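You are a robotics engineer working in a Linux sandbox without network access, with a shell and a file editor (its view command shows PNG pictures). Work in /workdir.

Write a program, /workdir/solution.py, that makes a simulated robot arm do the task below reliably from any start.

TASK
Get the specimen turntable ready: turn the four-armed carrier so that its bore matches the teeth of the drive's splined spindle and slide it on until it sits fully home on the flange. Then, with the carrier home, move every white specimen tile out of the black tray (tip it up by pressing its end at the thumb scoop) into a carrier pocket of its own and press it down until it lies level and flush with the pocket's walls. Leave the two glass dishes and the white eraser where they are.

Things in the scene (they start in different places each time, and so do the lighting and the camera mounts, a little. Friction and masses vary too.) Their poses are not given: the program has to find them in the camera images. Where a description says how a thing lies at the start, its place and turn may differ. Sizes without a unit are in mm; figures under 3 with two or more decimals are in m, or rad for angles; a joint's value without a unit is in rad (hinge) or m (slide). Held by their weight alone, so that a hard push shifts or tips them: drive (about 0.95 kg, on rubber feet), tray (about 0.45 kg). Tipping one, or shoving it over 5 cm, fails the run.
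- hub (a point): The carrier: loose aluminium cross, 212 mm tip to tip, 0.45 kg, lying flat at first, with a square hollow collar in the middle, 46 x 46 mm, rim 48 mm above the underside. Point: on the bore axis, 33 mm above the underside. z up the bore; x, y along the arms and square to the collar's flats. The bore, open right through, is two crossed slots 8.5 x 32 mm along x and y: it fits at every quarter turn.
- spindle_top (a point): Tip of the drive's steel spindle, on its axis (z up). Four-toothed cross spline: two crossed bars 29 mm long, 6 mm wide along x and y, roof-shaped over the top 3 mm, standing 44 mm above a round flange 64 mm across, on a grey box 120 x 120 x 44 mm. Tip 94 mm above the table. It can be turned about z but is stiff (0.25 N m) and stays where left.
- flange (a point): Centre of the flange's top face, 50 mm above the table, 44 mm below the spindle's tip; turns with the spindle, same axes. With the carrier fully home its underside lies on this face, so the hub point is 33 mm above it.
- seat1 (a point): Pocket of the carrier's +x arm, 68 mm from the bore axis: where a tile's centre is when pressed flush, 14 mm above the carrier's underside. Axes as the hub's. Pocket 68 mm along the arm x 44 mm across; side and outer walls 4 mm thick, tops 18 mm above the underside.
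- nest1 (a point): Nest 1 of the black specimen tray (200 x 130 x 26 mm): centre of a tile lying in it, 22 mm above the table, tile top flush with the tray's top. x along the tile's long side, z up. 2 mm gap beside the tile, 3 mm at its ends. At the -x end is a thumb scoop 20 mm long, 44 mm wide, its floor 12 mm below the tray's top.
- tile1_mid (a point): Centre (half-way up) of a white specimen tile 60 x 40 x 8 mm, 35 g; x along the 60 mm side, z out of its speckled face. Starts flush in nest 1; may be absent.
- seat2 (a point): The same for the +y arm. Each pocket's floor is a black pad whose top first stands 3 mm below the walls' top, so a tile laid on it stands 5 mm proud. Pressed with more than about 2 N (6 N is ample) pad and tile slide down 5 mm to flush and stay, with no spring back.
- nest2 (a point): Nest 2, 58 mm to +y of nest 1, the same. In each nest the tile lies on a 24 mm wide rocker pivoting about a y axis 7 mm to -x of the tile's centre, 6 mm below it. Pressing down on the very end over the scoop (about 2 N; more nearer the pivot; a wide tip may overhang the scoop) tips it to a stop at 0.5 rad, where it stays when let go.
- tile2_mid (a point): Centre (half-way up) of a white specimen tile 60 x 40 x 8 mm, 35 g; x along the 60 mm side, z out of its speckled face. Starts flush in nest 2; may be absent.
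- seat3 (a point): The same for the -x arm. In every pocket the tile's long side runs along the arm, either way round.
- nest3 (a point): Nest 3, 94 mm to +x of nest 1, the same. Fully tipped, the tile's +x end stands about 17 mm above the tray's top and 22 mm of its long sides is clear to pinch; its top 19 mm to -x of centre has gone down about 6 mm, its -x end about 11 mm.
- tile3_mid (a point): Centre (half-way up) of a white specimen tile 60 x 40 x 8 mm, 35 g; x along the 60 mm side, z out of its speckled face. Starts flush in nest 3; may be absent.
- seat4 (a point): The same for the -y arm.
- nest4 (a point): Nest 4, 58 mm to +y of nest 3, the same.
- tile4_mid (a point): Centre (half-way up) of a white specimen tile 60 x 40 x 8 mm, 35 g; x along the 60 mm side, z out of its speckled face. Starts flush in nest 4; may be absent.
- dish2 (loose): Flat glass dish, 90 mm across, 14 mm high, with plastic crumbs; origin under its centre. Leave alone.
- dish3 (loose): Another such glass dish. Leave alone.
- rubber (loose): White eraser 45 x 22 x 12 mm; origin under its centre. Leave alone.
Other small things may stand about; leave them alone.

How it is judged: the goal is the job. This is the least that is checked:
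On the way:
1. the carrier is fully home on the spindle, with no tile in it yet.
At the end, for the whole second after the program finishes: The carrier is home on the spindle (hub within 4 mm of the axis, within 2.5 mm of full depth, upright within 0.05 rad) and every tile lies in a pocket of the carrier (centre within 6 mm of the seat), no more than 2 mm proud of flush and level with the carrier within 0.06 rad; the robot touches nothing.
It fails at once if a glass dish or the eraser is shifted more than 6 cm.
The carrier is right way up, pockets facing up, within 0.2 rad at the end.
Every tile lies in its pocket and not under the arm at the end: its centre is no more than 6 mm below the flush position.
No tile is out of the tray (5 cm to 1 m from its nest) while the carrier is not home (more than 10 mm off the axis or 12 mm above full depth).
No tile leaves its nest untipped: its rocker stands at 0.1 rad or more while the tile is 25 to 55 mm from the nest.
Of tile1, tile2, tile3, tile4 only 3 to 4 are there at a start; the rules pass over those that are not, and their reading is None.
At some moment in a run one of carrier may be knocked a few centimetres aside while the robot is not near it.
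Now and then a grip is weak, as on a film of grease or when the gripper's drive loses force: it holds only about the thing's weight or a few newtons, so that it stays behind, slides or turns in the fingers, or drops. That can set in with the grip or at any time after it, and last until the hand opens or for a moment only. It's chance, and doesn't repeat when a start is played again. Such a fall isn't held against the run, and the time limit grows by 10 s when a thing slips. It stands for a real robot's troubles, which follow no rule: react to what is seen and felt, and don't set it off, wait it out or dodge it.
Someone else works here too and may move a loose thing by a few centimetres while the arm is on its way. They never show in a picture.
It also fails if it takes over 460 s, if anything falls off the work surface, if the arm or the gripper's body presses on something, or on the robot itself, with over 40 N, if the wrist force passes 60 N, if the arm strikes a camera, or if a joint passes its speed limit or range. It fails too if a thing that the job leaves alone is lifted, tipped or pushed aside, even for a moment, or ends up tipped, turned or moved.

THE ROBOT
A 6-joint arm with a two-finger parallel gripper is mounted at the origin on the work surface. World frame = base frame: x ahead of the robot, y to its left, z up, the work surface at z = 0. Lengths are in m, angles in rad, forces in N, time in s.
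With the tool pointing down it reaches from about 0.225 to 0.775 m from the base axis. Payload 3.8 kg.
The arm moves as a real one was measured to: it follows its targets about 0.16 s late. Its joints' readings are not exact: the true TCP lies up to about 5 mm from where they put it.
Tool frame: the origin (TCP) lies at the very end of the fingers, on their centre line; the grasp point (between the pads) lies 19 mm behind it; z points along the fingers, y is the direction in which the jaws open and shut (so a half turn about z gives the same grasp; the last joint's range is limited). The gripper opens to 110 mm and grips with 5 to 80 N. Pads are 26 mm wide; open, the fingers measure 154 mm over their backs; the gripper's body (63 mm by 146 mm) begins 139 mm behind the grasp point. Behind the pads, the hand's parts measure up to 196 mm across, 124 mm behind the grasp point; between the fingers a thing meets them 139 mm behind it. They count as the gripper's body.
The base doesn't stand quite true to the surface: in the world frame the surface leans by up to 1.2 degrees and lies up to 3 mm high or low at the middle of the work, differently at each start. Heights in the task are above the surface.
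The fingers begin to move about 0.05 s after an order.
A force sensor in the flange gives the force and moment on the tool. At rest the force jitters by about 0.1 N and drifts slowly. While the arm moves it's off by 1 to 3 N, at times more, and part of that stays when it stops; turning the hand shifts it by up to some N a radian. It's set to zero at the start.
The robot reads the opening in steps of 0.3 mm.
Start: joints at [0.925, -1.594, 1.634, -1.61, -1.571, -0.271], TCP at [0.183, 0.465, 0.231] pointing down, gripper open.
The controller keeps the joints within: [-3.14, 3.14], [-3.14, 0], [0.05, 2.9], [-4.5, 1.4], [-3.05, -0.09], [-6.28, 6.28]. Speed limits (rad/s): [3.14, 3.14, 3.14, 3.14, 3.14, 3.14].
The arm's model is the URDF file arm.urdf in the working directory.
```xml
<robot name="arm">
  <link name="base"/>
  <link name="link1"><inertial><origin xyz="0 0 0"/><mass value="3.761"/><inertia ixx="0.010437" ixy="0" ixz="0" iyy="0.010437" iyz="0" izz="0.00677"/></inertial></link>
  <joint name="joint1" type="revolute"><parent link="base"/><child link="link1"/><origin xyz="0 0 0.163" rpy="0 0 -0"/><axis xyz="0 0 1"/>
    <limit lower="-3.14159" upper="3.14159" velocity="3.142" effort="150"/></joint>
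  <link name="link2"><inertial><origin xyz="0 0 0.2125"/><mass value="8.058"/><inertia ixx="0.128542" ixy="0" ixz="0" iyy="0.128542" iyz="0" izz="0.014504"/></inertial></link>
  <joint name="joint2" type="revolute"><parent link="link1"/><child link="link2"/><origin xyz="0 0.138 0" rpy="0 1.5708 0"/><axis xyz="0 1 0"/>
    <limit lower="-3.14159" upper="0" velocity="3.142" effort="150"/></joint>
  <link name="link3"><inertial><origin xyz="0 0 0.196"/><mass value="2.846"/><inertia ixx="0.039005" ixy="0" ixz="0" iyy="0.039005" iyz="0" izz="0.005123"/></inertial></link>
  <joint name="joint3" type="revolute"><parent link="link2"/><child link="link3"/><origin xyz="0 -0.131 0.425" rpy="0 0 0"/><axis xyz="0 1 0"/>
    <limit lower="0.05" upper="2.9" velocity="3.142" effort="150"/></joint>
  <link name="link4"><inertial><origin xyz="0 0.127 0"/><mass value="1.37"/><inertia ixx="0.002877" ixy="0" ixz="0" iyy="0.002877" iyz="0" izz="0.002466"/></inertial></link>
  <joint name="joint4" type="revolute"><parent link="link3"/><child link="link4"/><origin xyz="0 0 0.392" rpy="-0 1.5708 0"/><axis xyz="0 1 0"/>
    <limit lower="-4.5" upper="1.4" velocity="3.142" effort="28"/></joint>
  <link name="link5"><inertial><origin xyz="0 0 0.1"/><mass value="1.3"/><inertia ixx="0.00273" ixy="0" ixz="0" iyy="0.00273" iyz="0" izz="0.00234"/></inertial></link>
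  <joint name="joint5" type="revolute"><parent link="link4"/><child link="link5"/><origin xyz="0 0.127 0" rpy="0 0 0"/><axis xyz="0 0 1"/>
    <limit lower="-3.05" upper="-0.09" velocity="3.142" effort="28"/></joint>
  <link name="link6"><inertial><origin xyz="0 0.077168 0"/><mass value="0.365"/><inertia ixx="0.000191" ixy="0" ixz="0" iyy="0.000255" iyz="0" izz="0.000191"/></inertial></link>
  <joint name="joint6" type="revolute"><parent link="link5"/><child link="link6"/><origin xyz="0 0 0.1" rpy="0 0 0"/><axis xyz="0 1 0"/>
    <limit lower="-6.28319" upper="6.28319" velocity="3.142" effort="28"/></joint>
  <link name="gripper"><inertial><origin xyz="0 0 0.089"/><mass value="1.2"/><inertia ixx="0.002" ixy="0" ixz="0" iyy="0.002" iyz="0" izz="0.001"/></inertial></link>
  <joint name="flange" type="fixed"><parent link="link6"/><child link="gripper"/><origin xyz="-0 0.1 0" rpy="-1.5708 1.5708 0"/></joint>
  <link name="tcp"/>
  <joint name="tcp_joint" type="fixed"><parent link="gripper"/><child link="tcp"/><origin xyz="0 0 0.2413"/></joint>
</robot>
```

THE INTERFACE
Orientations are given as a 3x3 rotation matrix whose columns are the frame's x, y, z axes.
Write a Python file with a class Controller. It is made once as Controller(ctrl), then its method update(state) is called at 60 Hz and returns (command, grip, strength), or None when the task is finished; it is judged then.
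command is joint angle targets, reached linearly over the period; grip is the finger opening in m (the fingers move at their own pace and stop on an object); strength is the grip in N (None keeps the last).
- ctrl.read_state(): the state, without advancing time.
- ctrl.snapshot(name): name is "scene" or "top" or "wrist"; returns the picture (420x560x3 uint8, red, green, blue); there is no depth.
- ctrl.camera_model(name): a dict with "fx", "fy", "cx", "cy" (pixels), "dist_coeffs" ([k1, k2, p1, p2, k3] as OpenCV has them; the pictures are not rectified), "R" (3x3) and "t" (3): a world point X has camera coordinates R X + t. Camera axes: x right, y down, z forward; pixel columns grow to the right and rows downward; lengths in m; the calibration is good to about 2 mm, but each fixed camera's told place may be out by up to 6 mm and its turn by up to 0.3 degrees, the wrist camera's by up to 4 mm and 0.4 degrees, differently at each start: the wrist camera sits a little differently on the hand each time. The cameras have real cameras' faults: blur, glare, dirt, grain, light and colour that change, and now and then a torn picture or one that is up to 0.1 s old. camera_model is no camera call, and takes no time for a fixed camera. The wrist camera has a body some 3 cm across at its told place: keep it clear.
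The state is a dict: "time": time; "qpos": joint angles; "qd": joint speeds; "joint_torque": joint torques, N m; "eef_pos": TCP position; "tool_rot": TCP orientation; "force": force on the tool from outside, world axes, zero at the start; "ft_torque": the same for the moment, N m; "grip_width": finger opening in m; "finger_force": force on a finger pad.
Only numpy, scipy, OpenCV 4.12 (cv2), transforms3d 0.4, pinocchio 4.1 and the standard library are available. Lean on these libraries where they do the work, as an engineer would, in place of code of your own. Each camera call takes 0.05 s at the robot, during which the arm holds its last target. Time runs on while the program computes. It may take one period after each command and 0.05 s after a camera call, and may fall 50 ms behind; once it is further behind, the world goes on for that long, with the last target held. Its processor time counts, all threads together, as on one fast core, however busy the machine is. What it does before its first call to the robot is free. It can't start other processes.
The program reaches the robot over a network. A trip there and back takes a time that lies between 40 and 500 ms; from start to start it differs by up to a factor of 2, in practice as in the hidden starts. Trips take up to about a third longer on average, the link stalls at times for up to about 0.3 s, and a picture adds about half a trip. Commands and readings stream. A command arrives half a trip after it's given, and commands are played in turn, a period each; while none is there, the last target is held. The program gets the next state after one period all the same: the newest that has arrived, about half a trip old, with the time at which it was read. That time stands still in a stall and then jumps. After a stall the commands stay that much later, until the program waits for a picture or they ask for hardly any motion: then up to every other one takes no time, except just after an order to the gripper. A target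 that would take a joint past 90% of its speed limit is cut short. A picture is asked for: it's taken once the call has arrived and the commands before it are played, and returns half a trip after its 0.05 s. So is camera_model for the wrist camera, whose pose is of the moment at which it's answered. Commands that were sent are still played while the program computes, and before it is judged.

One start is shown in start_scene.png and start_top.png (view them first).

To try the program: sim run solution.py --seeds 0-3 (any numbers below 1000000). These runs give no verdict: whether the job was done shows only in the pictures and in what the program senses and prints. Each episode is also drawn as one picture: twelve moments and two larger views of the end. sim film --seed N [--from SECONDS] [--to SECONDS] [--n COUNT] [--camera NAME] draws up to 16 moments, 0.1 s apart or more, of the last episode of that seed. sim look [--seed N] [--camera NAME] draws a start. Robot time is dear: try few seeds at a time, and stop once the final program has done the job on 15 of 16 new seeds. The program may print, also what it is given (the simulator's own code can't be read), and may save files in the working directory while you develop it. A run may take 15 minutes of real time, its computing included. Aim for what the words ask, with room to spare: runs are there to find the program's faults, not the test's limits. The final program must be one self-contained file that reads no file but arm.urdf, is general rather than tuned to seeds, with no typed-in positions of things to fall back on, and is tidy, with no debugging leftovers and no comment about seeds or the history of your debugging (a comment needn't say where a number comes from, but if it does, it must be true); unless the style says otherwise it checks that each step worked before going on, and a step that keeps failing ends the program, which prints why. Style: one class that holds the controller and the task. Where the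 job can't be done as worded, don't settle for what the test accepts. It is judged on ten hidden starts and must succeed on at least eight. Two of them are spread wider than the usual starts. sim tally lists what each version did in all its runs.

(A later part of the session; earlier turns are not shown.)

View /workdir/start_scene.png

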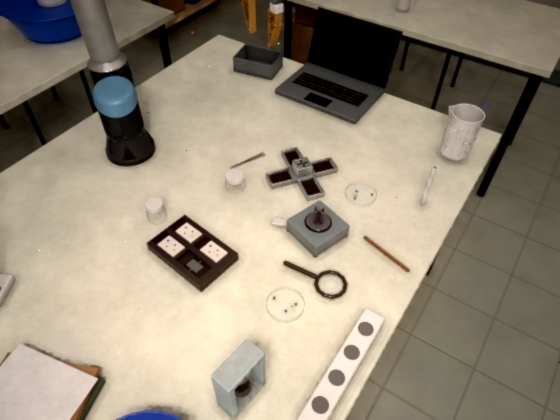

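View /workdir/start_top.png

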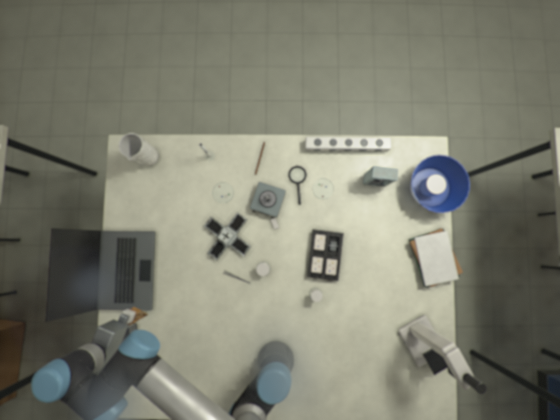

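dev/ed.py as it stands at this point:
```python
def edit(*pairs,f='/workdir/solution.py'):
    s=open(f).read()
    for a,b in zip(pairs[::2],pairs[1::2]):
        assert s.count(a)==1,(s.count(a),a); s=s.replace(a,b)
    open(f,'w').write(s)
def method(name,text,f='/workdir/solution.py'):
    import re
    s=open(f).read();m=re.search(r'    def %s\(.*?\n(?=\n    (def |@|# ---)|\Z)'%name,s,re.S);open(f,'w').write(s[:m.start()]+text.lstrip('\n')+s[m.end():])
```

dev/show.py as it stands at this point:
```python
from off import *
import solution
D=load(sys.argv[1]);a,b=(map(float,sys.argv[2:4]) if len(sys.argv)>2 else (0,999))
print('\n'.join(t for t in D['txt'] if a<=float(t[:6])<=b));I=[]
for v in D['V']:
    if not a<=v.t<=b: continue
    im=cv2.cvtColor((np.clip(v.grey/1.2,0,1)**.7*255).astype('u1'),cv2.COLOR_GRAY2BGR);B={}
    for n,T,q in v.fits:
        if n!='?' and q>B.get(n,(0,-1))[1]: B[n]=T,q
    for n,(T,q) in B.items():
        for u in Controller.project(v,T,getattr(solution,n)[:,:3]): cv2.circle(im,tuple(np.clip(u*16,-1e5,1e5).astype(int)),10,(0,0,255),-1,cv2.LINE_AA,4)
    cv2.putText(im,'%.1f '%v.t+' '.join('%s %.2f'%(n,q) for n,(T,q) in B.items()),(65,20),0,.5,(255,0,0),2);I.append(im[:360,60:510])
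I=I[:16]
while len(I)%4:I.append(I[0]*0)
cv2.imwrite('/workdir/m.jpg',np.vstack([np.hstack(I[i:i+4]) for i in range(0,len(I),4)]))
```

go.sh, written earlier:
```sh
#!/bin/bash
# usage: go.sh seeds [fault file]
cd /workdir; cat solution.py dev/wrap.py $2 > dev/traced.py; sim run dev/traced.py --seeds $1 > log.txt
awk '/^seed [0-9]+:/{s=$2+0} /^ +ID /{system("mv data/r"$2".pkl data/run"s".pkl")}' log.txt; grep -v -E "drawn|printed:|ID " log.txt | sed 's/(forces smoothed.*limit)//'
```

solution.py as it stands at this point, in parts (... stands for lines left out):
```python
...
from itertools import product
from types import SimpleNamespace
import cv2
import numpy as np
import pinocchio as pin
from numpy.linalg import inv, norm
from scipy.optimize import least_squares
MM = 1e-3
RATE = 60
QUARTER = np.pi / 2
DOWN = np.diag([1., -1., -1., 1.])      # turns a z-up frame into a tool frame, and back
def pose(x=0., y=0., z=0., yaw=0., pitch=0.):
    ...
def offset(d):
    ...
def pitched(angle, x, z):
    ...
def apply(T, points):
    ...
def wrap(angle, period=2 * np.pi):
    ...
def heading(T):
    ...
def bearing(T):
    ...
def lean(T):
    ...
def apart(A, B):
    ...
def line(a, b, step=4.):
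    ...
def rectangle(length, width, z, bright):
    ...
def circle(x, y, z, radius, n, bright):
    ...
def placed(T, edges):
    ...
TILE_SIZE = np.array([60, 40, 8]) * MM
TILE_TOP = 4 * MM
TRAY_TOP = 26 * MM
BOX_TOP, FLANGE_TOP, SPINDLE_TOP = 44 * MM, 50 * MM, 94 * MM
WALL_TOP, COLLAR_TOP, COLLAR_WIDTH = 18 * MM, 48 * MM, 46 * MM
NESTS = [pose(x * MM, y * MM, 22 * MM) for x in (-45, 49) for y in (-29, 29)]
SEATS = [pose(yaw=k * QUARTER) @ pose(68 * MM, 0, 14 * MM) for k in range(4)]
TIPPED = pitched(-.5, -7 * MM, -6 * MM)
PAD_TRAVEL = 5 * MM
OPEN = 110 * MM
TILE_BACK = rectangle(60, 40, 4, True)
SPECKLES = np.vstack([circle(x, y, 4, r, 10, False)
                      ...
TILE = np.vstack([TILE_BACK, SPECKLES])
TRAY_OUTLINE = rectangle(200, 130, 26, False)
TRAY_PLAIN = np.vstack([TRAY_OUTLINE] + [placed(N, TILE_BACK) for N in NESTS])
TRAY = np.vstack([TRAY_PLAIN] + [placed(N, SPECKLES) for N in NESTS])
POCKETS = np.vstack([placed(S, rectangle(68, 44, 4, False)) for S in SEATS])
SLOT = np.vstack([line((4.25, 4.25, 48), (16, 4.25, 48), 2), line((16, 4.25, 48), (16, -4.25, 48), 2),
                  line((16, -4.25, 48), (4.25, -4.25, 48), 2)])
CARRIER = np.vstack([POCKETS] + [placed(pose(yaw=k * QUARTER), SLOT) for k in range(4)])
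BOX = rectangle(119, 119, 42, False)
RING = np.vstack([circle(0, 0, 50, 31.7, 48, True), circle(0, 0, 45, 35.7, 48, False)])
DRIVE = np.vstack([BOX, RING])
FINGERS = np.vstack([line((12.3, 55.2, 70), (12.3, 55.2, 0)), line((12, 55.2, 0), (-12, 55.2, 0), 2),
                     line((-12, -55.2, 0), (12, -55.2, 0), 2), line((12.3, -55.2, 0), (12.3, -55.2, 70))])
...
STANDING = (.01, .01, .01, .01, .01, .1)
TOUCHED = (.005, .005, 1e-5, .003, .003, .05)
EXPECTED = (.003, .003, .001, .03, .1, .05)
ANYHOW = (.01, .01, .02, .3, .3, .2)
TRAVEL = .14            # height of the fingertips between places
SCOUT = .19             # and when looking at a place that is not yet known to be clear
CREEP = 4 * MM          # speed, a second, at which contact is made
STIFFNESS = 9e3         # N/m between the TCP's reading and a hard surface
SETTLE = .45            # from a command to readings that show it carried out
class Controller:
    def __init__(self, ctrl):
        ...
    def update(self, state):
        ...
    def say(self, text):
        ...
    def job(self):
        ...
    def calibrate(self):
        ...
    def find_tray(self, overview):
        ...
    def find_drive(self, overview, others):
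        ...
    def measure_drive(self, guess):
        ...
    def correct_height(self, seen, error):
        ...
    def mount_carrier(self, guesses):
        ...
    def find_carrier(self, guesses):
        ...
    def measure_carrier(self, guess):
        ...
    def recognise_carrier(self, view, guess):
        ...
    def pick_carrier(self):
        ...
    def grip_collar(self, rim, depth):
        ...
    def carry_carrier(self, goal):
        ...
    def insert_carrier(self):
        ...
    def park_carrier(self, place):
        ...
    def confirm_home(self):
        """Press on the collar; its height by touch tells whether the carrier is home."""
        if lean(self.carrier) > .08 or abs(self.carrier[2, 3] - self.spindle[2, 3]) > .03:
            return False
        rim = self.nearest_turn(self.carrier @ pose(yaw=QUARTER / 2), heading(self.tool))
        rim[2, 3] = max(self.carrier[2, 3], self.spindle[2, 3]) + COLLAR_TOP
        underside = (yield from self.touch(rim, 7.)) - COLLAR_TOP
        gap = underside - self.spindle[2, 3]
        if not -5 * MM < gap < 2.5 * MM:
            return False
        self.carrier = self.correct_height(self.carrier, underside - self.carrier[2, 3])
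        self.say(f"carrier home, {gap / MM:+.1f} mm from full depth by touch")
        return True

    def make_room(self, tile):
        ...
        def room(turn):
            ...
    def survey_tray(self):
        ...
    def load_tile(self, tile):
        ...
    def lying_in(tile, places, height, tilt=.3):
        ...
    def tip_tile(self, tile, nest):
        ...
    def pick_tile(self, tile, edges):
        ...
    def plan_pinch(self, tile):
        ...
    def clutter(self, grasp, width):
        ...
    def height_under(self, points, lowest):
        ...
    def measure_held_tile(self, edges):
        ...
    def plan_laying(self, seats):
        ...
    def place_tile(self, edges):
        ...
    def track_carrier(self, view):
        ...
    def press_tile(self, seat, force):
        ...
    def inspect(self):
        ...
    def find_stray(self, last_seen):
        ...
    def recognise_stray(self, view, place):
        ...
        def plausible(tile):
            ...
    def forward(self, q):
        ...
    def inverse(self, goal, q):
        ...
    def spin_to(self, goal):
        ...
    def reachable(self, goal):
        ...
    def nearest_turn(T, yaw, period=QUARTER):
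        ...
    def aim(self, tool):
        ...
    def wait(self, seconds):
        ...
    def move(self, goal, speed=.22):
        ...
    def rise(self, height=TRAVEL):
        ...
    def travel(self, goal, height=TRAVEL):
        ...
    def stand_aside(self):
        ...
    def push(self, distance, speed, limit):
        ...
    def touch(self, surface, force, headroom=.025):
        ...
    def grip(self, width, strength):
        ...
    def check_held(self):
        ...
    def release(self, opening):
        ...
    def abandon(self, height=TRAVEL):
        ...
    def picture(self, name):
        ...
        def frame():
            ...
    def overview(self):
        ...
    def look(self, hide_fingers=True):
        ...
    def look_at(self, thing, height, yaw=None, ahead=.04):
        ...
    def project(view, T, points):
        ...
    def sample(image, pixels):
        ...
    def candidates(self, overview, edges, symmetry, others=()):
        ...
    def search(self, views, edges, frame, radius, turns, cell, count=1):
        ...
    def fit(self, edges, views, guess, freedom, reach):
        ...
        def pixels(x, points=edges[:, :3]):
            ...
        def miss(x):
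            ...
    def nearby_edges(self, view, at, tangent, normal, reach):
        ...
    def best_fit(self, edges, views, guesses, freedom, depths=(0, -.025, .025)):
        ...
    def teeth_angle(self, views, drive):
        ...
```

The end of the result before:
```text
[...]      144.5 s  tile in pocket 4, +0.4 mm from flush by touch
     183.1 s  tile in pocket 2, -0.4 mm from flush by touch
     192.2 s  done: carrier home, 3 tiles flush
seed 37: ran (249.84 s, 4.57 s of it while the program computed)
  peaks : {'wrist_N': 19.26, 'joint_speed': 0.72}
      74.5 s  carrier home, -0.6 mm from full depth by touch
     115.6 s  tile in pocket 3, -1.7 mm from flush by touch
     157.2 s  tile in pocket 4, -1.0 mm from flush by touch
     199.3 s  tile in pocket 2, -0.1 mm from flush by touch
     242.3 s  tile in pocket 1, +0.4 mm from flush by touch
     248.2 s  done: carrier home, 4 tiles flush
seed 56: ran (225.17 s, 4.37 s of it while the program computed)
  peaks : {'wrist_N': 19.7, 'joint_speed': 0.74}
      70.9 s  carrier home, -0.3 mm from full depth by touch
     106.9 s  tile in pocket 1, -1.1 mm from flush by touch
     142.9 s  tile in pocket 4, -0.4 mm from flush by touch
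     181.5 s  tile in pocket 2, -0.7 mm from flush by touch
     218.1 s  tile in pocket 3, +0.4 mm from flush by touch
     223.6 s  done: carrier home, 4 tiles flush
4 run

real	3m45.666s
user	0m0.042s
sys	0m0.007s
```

```bash
cd /workdir/dev; python3 - <<'E'
from ed import *
if 'underside = max(' not in open('../solution.py').read():
  edit('''        self.carrier = self.correct_height(self.carrier, underside''','''        underside = max(underside, self.spindle[2, 3] - .5 * MM)    # the fingertips can sink into the bore
        self.carrier = self.correct_height(self.carrier, underside''')
E
cat > f_tile2.py <<'E'
Traced=Controller
class Controller(Traced):
    until=-1;done=None;armed=None
    def place_tile(s,e):
        if s.done is None: s.done=set();s.rng=np.random.default_rng()
        k=len(s.filled)
        if k not in s.done and k<3: s.done.add(k);s.armed=s.rng.uniform(.095,.17)
        return (yield from super().place_tile(e))
    def fault(s,r):
        if s.armed and apart(s.tool,s.carrier)<s.armed and s.tool[2,3]>.11: s.armed=None;s.until=s.state['time']+.4;s.say('[dev] drop')
        return (r[0],.0402,r[2]) if s.until>s.state['time'] else r
E
time ./go.sh 11,24,54,18 dev/f_tile2.py; cd ..; sim tally | tail -4
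```

```text
seed 11: stopped at 470.01 s: out of time (470.01 s, 112.95 s of it while the program computed)
  peaks : {'wrist_N': 24.03, 'joint_speed': 0.7}; upsets: ['carrier knocked at 32.3 s']
      72.4 s  carrier home, -0.7 mm from full depth by touch
      93.4 s  [dev] drop
      93.7 s  [dev] pad force 3.4
      95.9 s  trying again: it slipped from the fingers
     105.8 s  found the tile
     105.8 s  turning the carrier out of the way
     126.0 s  [dev] pad force 4.9
     129.1 s  trying again: it slipped from the fingers
     138.8 s  found the tile
     164.7 s  tile in pocket 4, -1.2 mm from flush by touch
     187.9 s  [dev] drop
     188.2 s  [dev] pad force 4.6
     190.3 s  trying again: it slipped from the fingers
     200.2 s  found the tile
     224.1 s  tile in pocket 3, -0.8 mm from flush by touch
     245.5 s  [dev] drop
     245.8 s  [dev] pad force 4.7
     248.1 s  trying again: it slipped from the fingers
     325.2 s  found the tile, face down
     334.1 s  trying again: the fingers closed to 0.5 mm
     368.2 s  found the tile
     368.2 s  turning the carrier out of the way
     386.6 s  trying again: the fingers closed to 0.5 mm
     444.3 s  found the tile
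     444.3 s  turning the carrier out of the way
     463.7 s  trying again: the fingers closed to 1.6 mm
seed 24: ran (343.47 s, 44.62 s of it while the program computed)
  peaks : {'wrist_N': 17.87, 'joint_speed': 0.65}; upsets: ['carrier was moved 35 mm at 18.3 s', 'carrier knocked at 72.7 s']
      71.0 s  carrier home, -0.4 mm from full depth by touch
      92.7 s  [dev] drop
      93.0 s  [dev] pad force 3.6
      95.0 s  trying again: it slipped from the fingers
     104.9 s  found the tile, face down
     130.9 s  tile in pocket 1, -1.3 mm from flush by touch
     154.7 s  [dev] drop
     155.0 s  [dev] pad force 3.4
     157.5 s  trying again: it slipped from the fingers
     213.2 s  found the tile, face down
     239.6 s  tile in pocket 4, -1.1 mm from flush by touch
     263.2 s  [dev] drop
     263.5 s  [dev] pad force 4.0
     265.1 s  trying again: it slipped from the fingers
     274.8 s  found the tile
     299.8 s  tile in pocket 2, +0.3 mm from flush by touch
     336.4 s  tile in pocket 3, +0.6 mm from flush by touch
     341.9 s  done: carrier home, 4 tiles flush
seed 54: ran (315.17 s, 36.51 s of it while the program computed)
  peaks : {'wrist_N': 24.21, 'joint_speed': 0.7}; upsets: ['carrier knocked at 16.8 s', 'carrier was moved 30 mm at 30.6 s']
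      67.8 s  carrier home, -0.9 mm from full depth by touch
      85.5 s  the grip feels weak
      89.9 s  [dev] drop
      90.1 s  [dev] pad force 4.7
      91.7 s  trying again: it slipped from the fingers
     101.6 s  found the tile
     124.2 s  tile in pocket 4, -2.4 mm from flush by touch
     146.9 s  [dev] drop
     147.2 s  [dev] pad force 4.6
     149.4 s  trying again: it slipped from the fingers
     194.1 s  found the tile, face down
     194.1 s  turning the carrier out of the way
     211.0 s  trying again: the fingers closed to 0.5 mm
     221.3 s  found the tile, face down
     250.4 s  tile in pocket 3, -2.9 mm from flush by touch
     271.5 s  [dev] drop
     271.7 s  [dev] pad force 4.7
     273.5 s  trying again: it slipped from the fingers
     282.9 s  found the tile
     305.3 s  tile in pocket 1, -1.4 mm from flush by touch
     313.6 s  done: carrier home, 3 tiles flush
seed 18: ran (327.97 s, 119.53 s of it while the program computed)
  peaks : {'wrist_N': 23.91, 'joint_speed': 0.64}; upsets: ['carrier knocked at 23.9 s', 'carrier was moved 35 mm at 38.1 s']
      77.0 s  carrier home, -0.4 mm from full depth by touch
      99.7 s  [dev] drop
     100.1 s  [dev] pad force 3.8
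     102.7 s  trying again: it slipped from the fingers
     113.6 s  found the tile
     139.0 s  tile in pocket 3, +0.1 mm from flush by touch
     160.3 s  the grip feels weak
     165.5 s  [dev] drop
     165.9 s  [dev] pad force 4.6
     167.9 s  trying again: it slipped from the fingers
     317.0 s  giving up: a tile is lost
4 run
version 8, dev/traced.py: 4 runs, on seeds 7,10,14,51; peak wrist force 60 N, highest fall 97 mm, largest shift of a thing to be left alone 33 mm
version 9, dev/traced.py: 4 runs, on seeds 11,13,37,56; peak wrist force 25 N, highest fall 1 mm, largest shift of a thing to be left alone 2 mm
version 10, dev/traced.py: 4 runs, on seeds 11,18,24,54; peak wrist force 24 N, highest fall 85 mm, largest shift of a thing to be left alone 10 mm
The program as it stands hasn't run.
mv: cannot stat 'data/r40432.pkl': No such file or directory

real	9m57.039s
user	0m0.050s
sys	0m0.010s
```

```bash
cd /workdir; python3 dev/show.py 18 168 205 >/dev/null; cp m.jpg a.jpg; python3 dev/show.py 24 158 218 | cut -c1-140; cp m.jpg b.jpg; python3 dev/show.py 54 150 209 | cut -c1-140; python3 -c "
import cv2,numpy as np
cv2.imwrite('m.jpg',np.vstack([cv2.imread('a.jpg')[:360],cv2.imread('b.jpg')[:720],cv2.imread('m.jpg')[:720]]))"; sim film --seed 11 --from 250 --to 390 --n 12 --camera wrist > o.txt; cp $(grep -o '/workdir/pics.*png' o.txt) g.png;  sim film --seed 18 --from 165.3 --to 167 --n 4 --camera scene > o.txt; cp $(grep -o '/workdir/pics.*png' o.txt) f.png
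```

View /workdir/m.jpg

View /workdir/g.png

View /workdir/f.png

```text
 160.6 fit track_carrier CARRIER [479.9  -5.   51.9   0.6  -0.8   7.4] d [ 0.5  0.2 -0.   0.  -0.   0.1] q0.89
 172.4 fit track_carrier CARRIER [479.9  -5.1  51.9   0.6  -0.9   7.5] d [ 0.  -0.2 -0.   0.  -0.1  0.1] q0.86
 183.3 fit track_carrier CARRIER [479.7  -5.2  51.9   0.6  -1.    7.4] d [-0.2 -0.  -0.  -0.1 -0.1 -0. ] q0.85
 206.2 best recognise_stray [521.1 152.7  11.2  -0.9   1.7 142.6] d [ 0.  0. -0.  0. -0.  0.] q0.00
 213.2 best find_stray [520.7 153.7   7.4  -0.8   0.3 142.6] d [ 1.  -0.5 -3.8  0.1 -1.3  0. ] q1.00
 213.2 SAY found the tile, face down
 213.2 pinch [ 0.  -0.  -2.5  0.   0.   0. ] 0.04
 216.3 fit pick_tile TILE_BACK [520.9 153.    7.8  -1.   -3.6 142.3] d [-0.5  0.5  0.4 -0.2 -3.9 -0.3] q0.78
 216.3 pinch [-0.  0. -1.  0.  0.  0.] 0.04
 152.8 fit track_carrier CARRIER [474.5 103.7  53.6  -0.7  -0.9 141. ] d [-0.4  0.7  0.   0.  -0.1 -0.1] q0.83
 164.8 fit track_carrier CARRIER [474.5 103.7  53.6  -0.7  -0.9 140.9] d [-0.   0.  -0.  -0.   0.  -0.2] q0.77
 175.8 fit track_carrier CARRIER [474.8 103.7  53.6  -0.6  -0.9 140.9] d [-0.2 -0.2  0.   0.1 -0.   0. ] q0.76
 187.1 best recognise_stray [505.5 210.3  10.6   2.9   0.4  -1.3] d [-0.1 -0.4  0.   0.  -0.1 -0.1] q0.00
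 194.1 best find_stray [506.9 210.2   5.6   3.2   0.4  -1.2] d [ 1.3 -0.7 -5.   0.3 -0.1  0. ] q0.91
 194.1 SAY found the tile, face down
 194.1 SAY turning the carrier out of the way
 199.5 push from 106.6 by 23.0 -> None maxF [0.8 0.8 0.9] end [0.4 0.2 0.2]
 200.7 grip [ 475.   103.2   83.6  179.1    0.6 -129.1] 0.043394999999999996 50.0006461981684
 205.0 fit track_carrier CARRIER [474.1 104.6  53.6  -0.3  -0.9 120.8] d [ 1.1  0.2  0.  -0.   0.1  2.9] q0.83
 205.0 pinch [ -8.   0.  -1.   0.  -0. 180.] 0.04
 207.9 fit pick_tile TILE_BACK [506.5 210.    5.9   3.    3.1  -1.2] d [-0.4 -0.3  0.3 -0.2  2.7 -0.1] q0.93
 207.9 pinch [ -8.   0.  -1.   0.   0. 180.] 0.04
```

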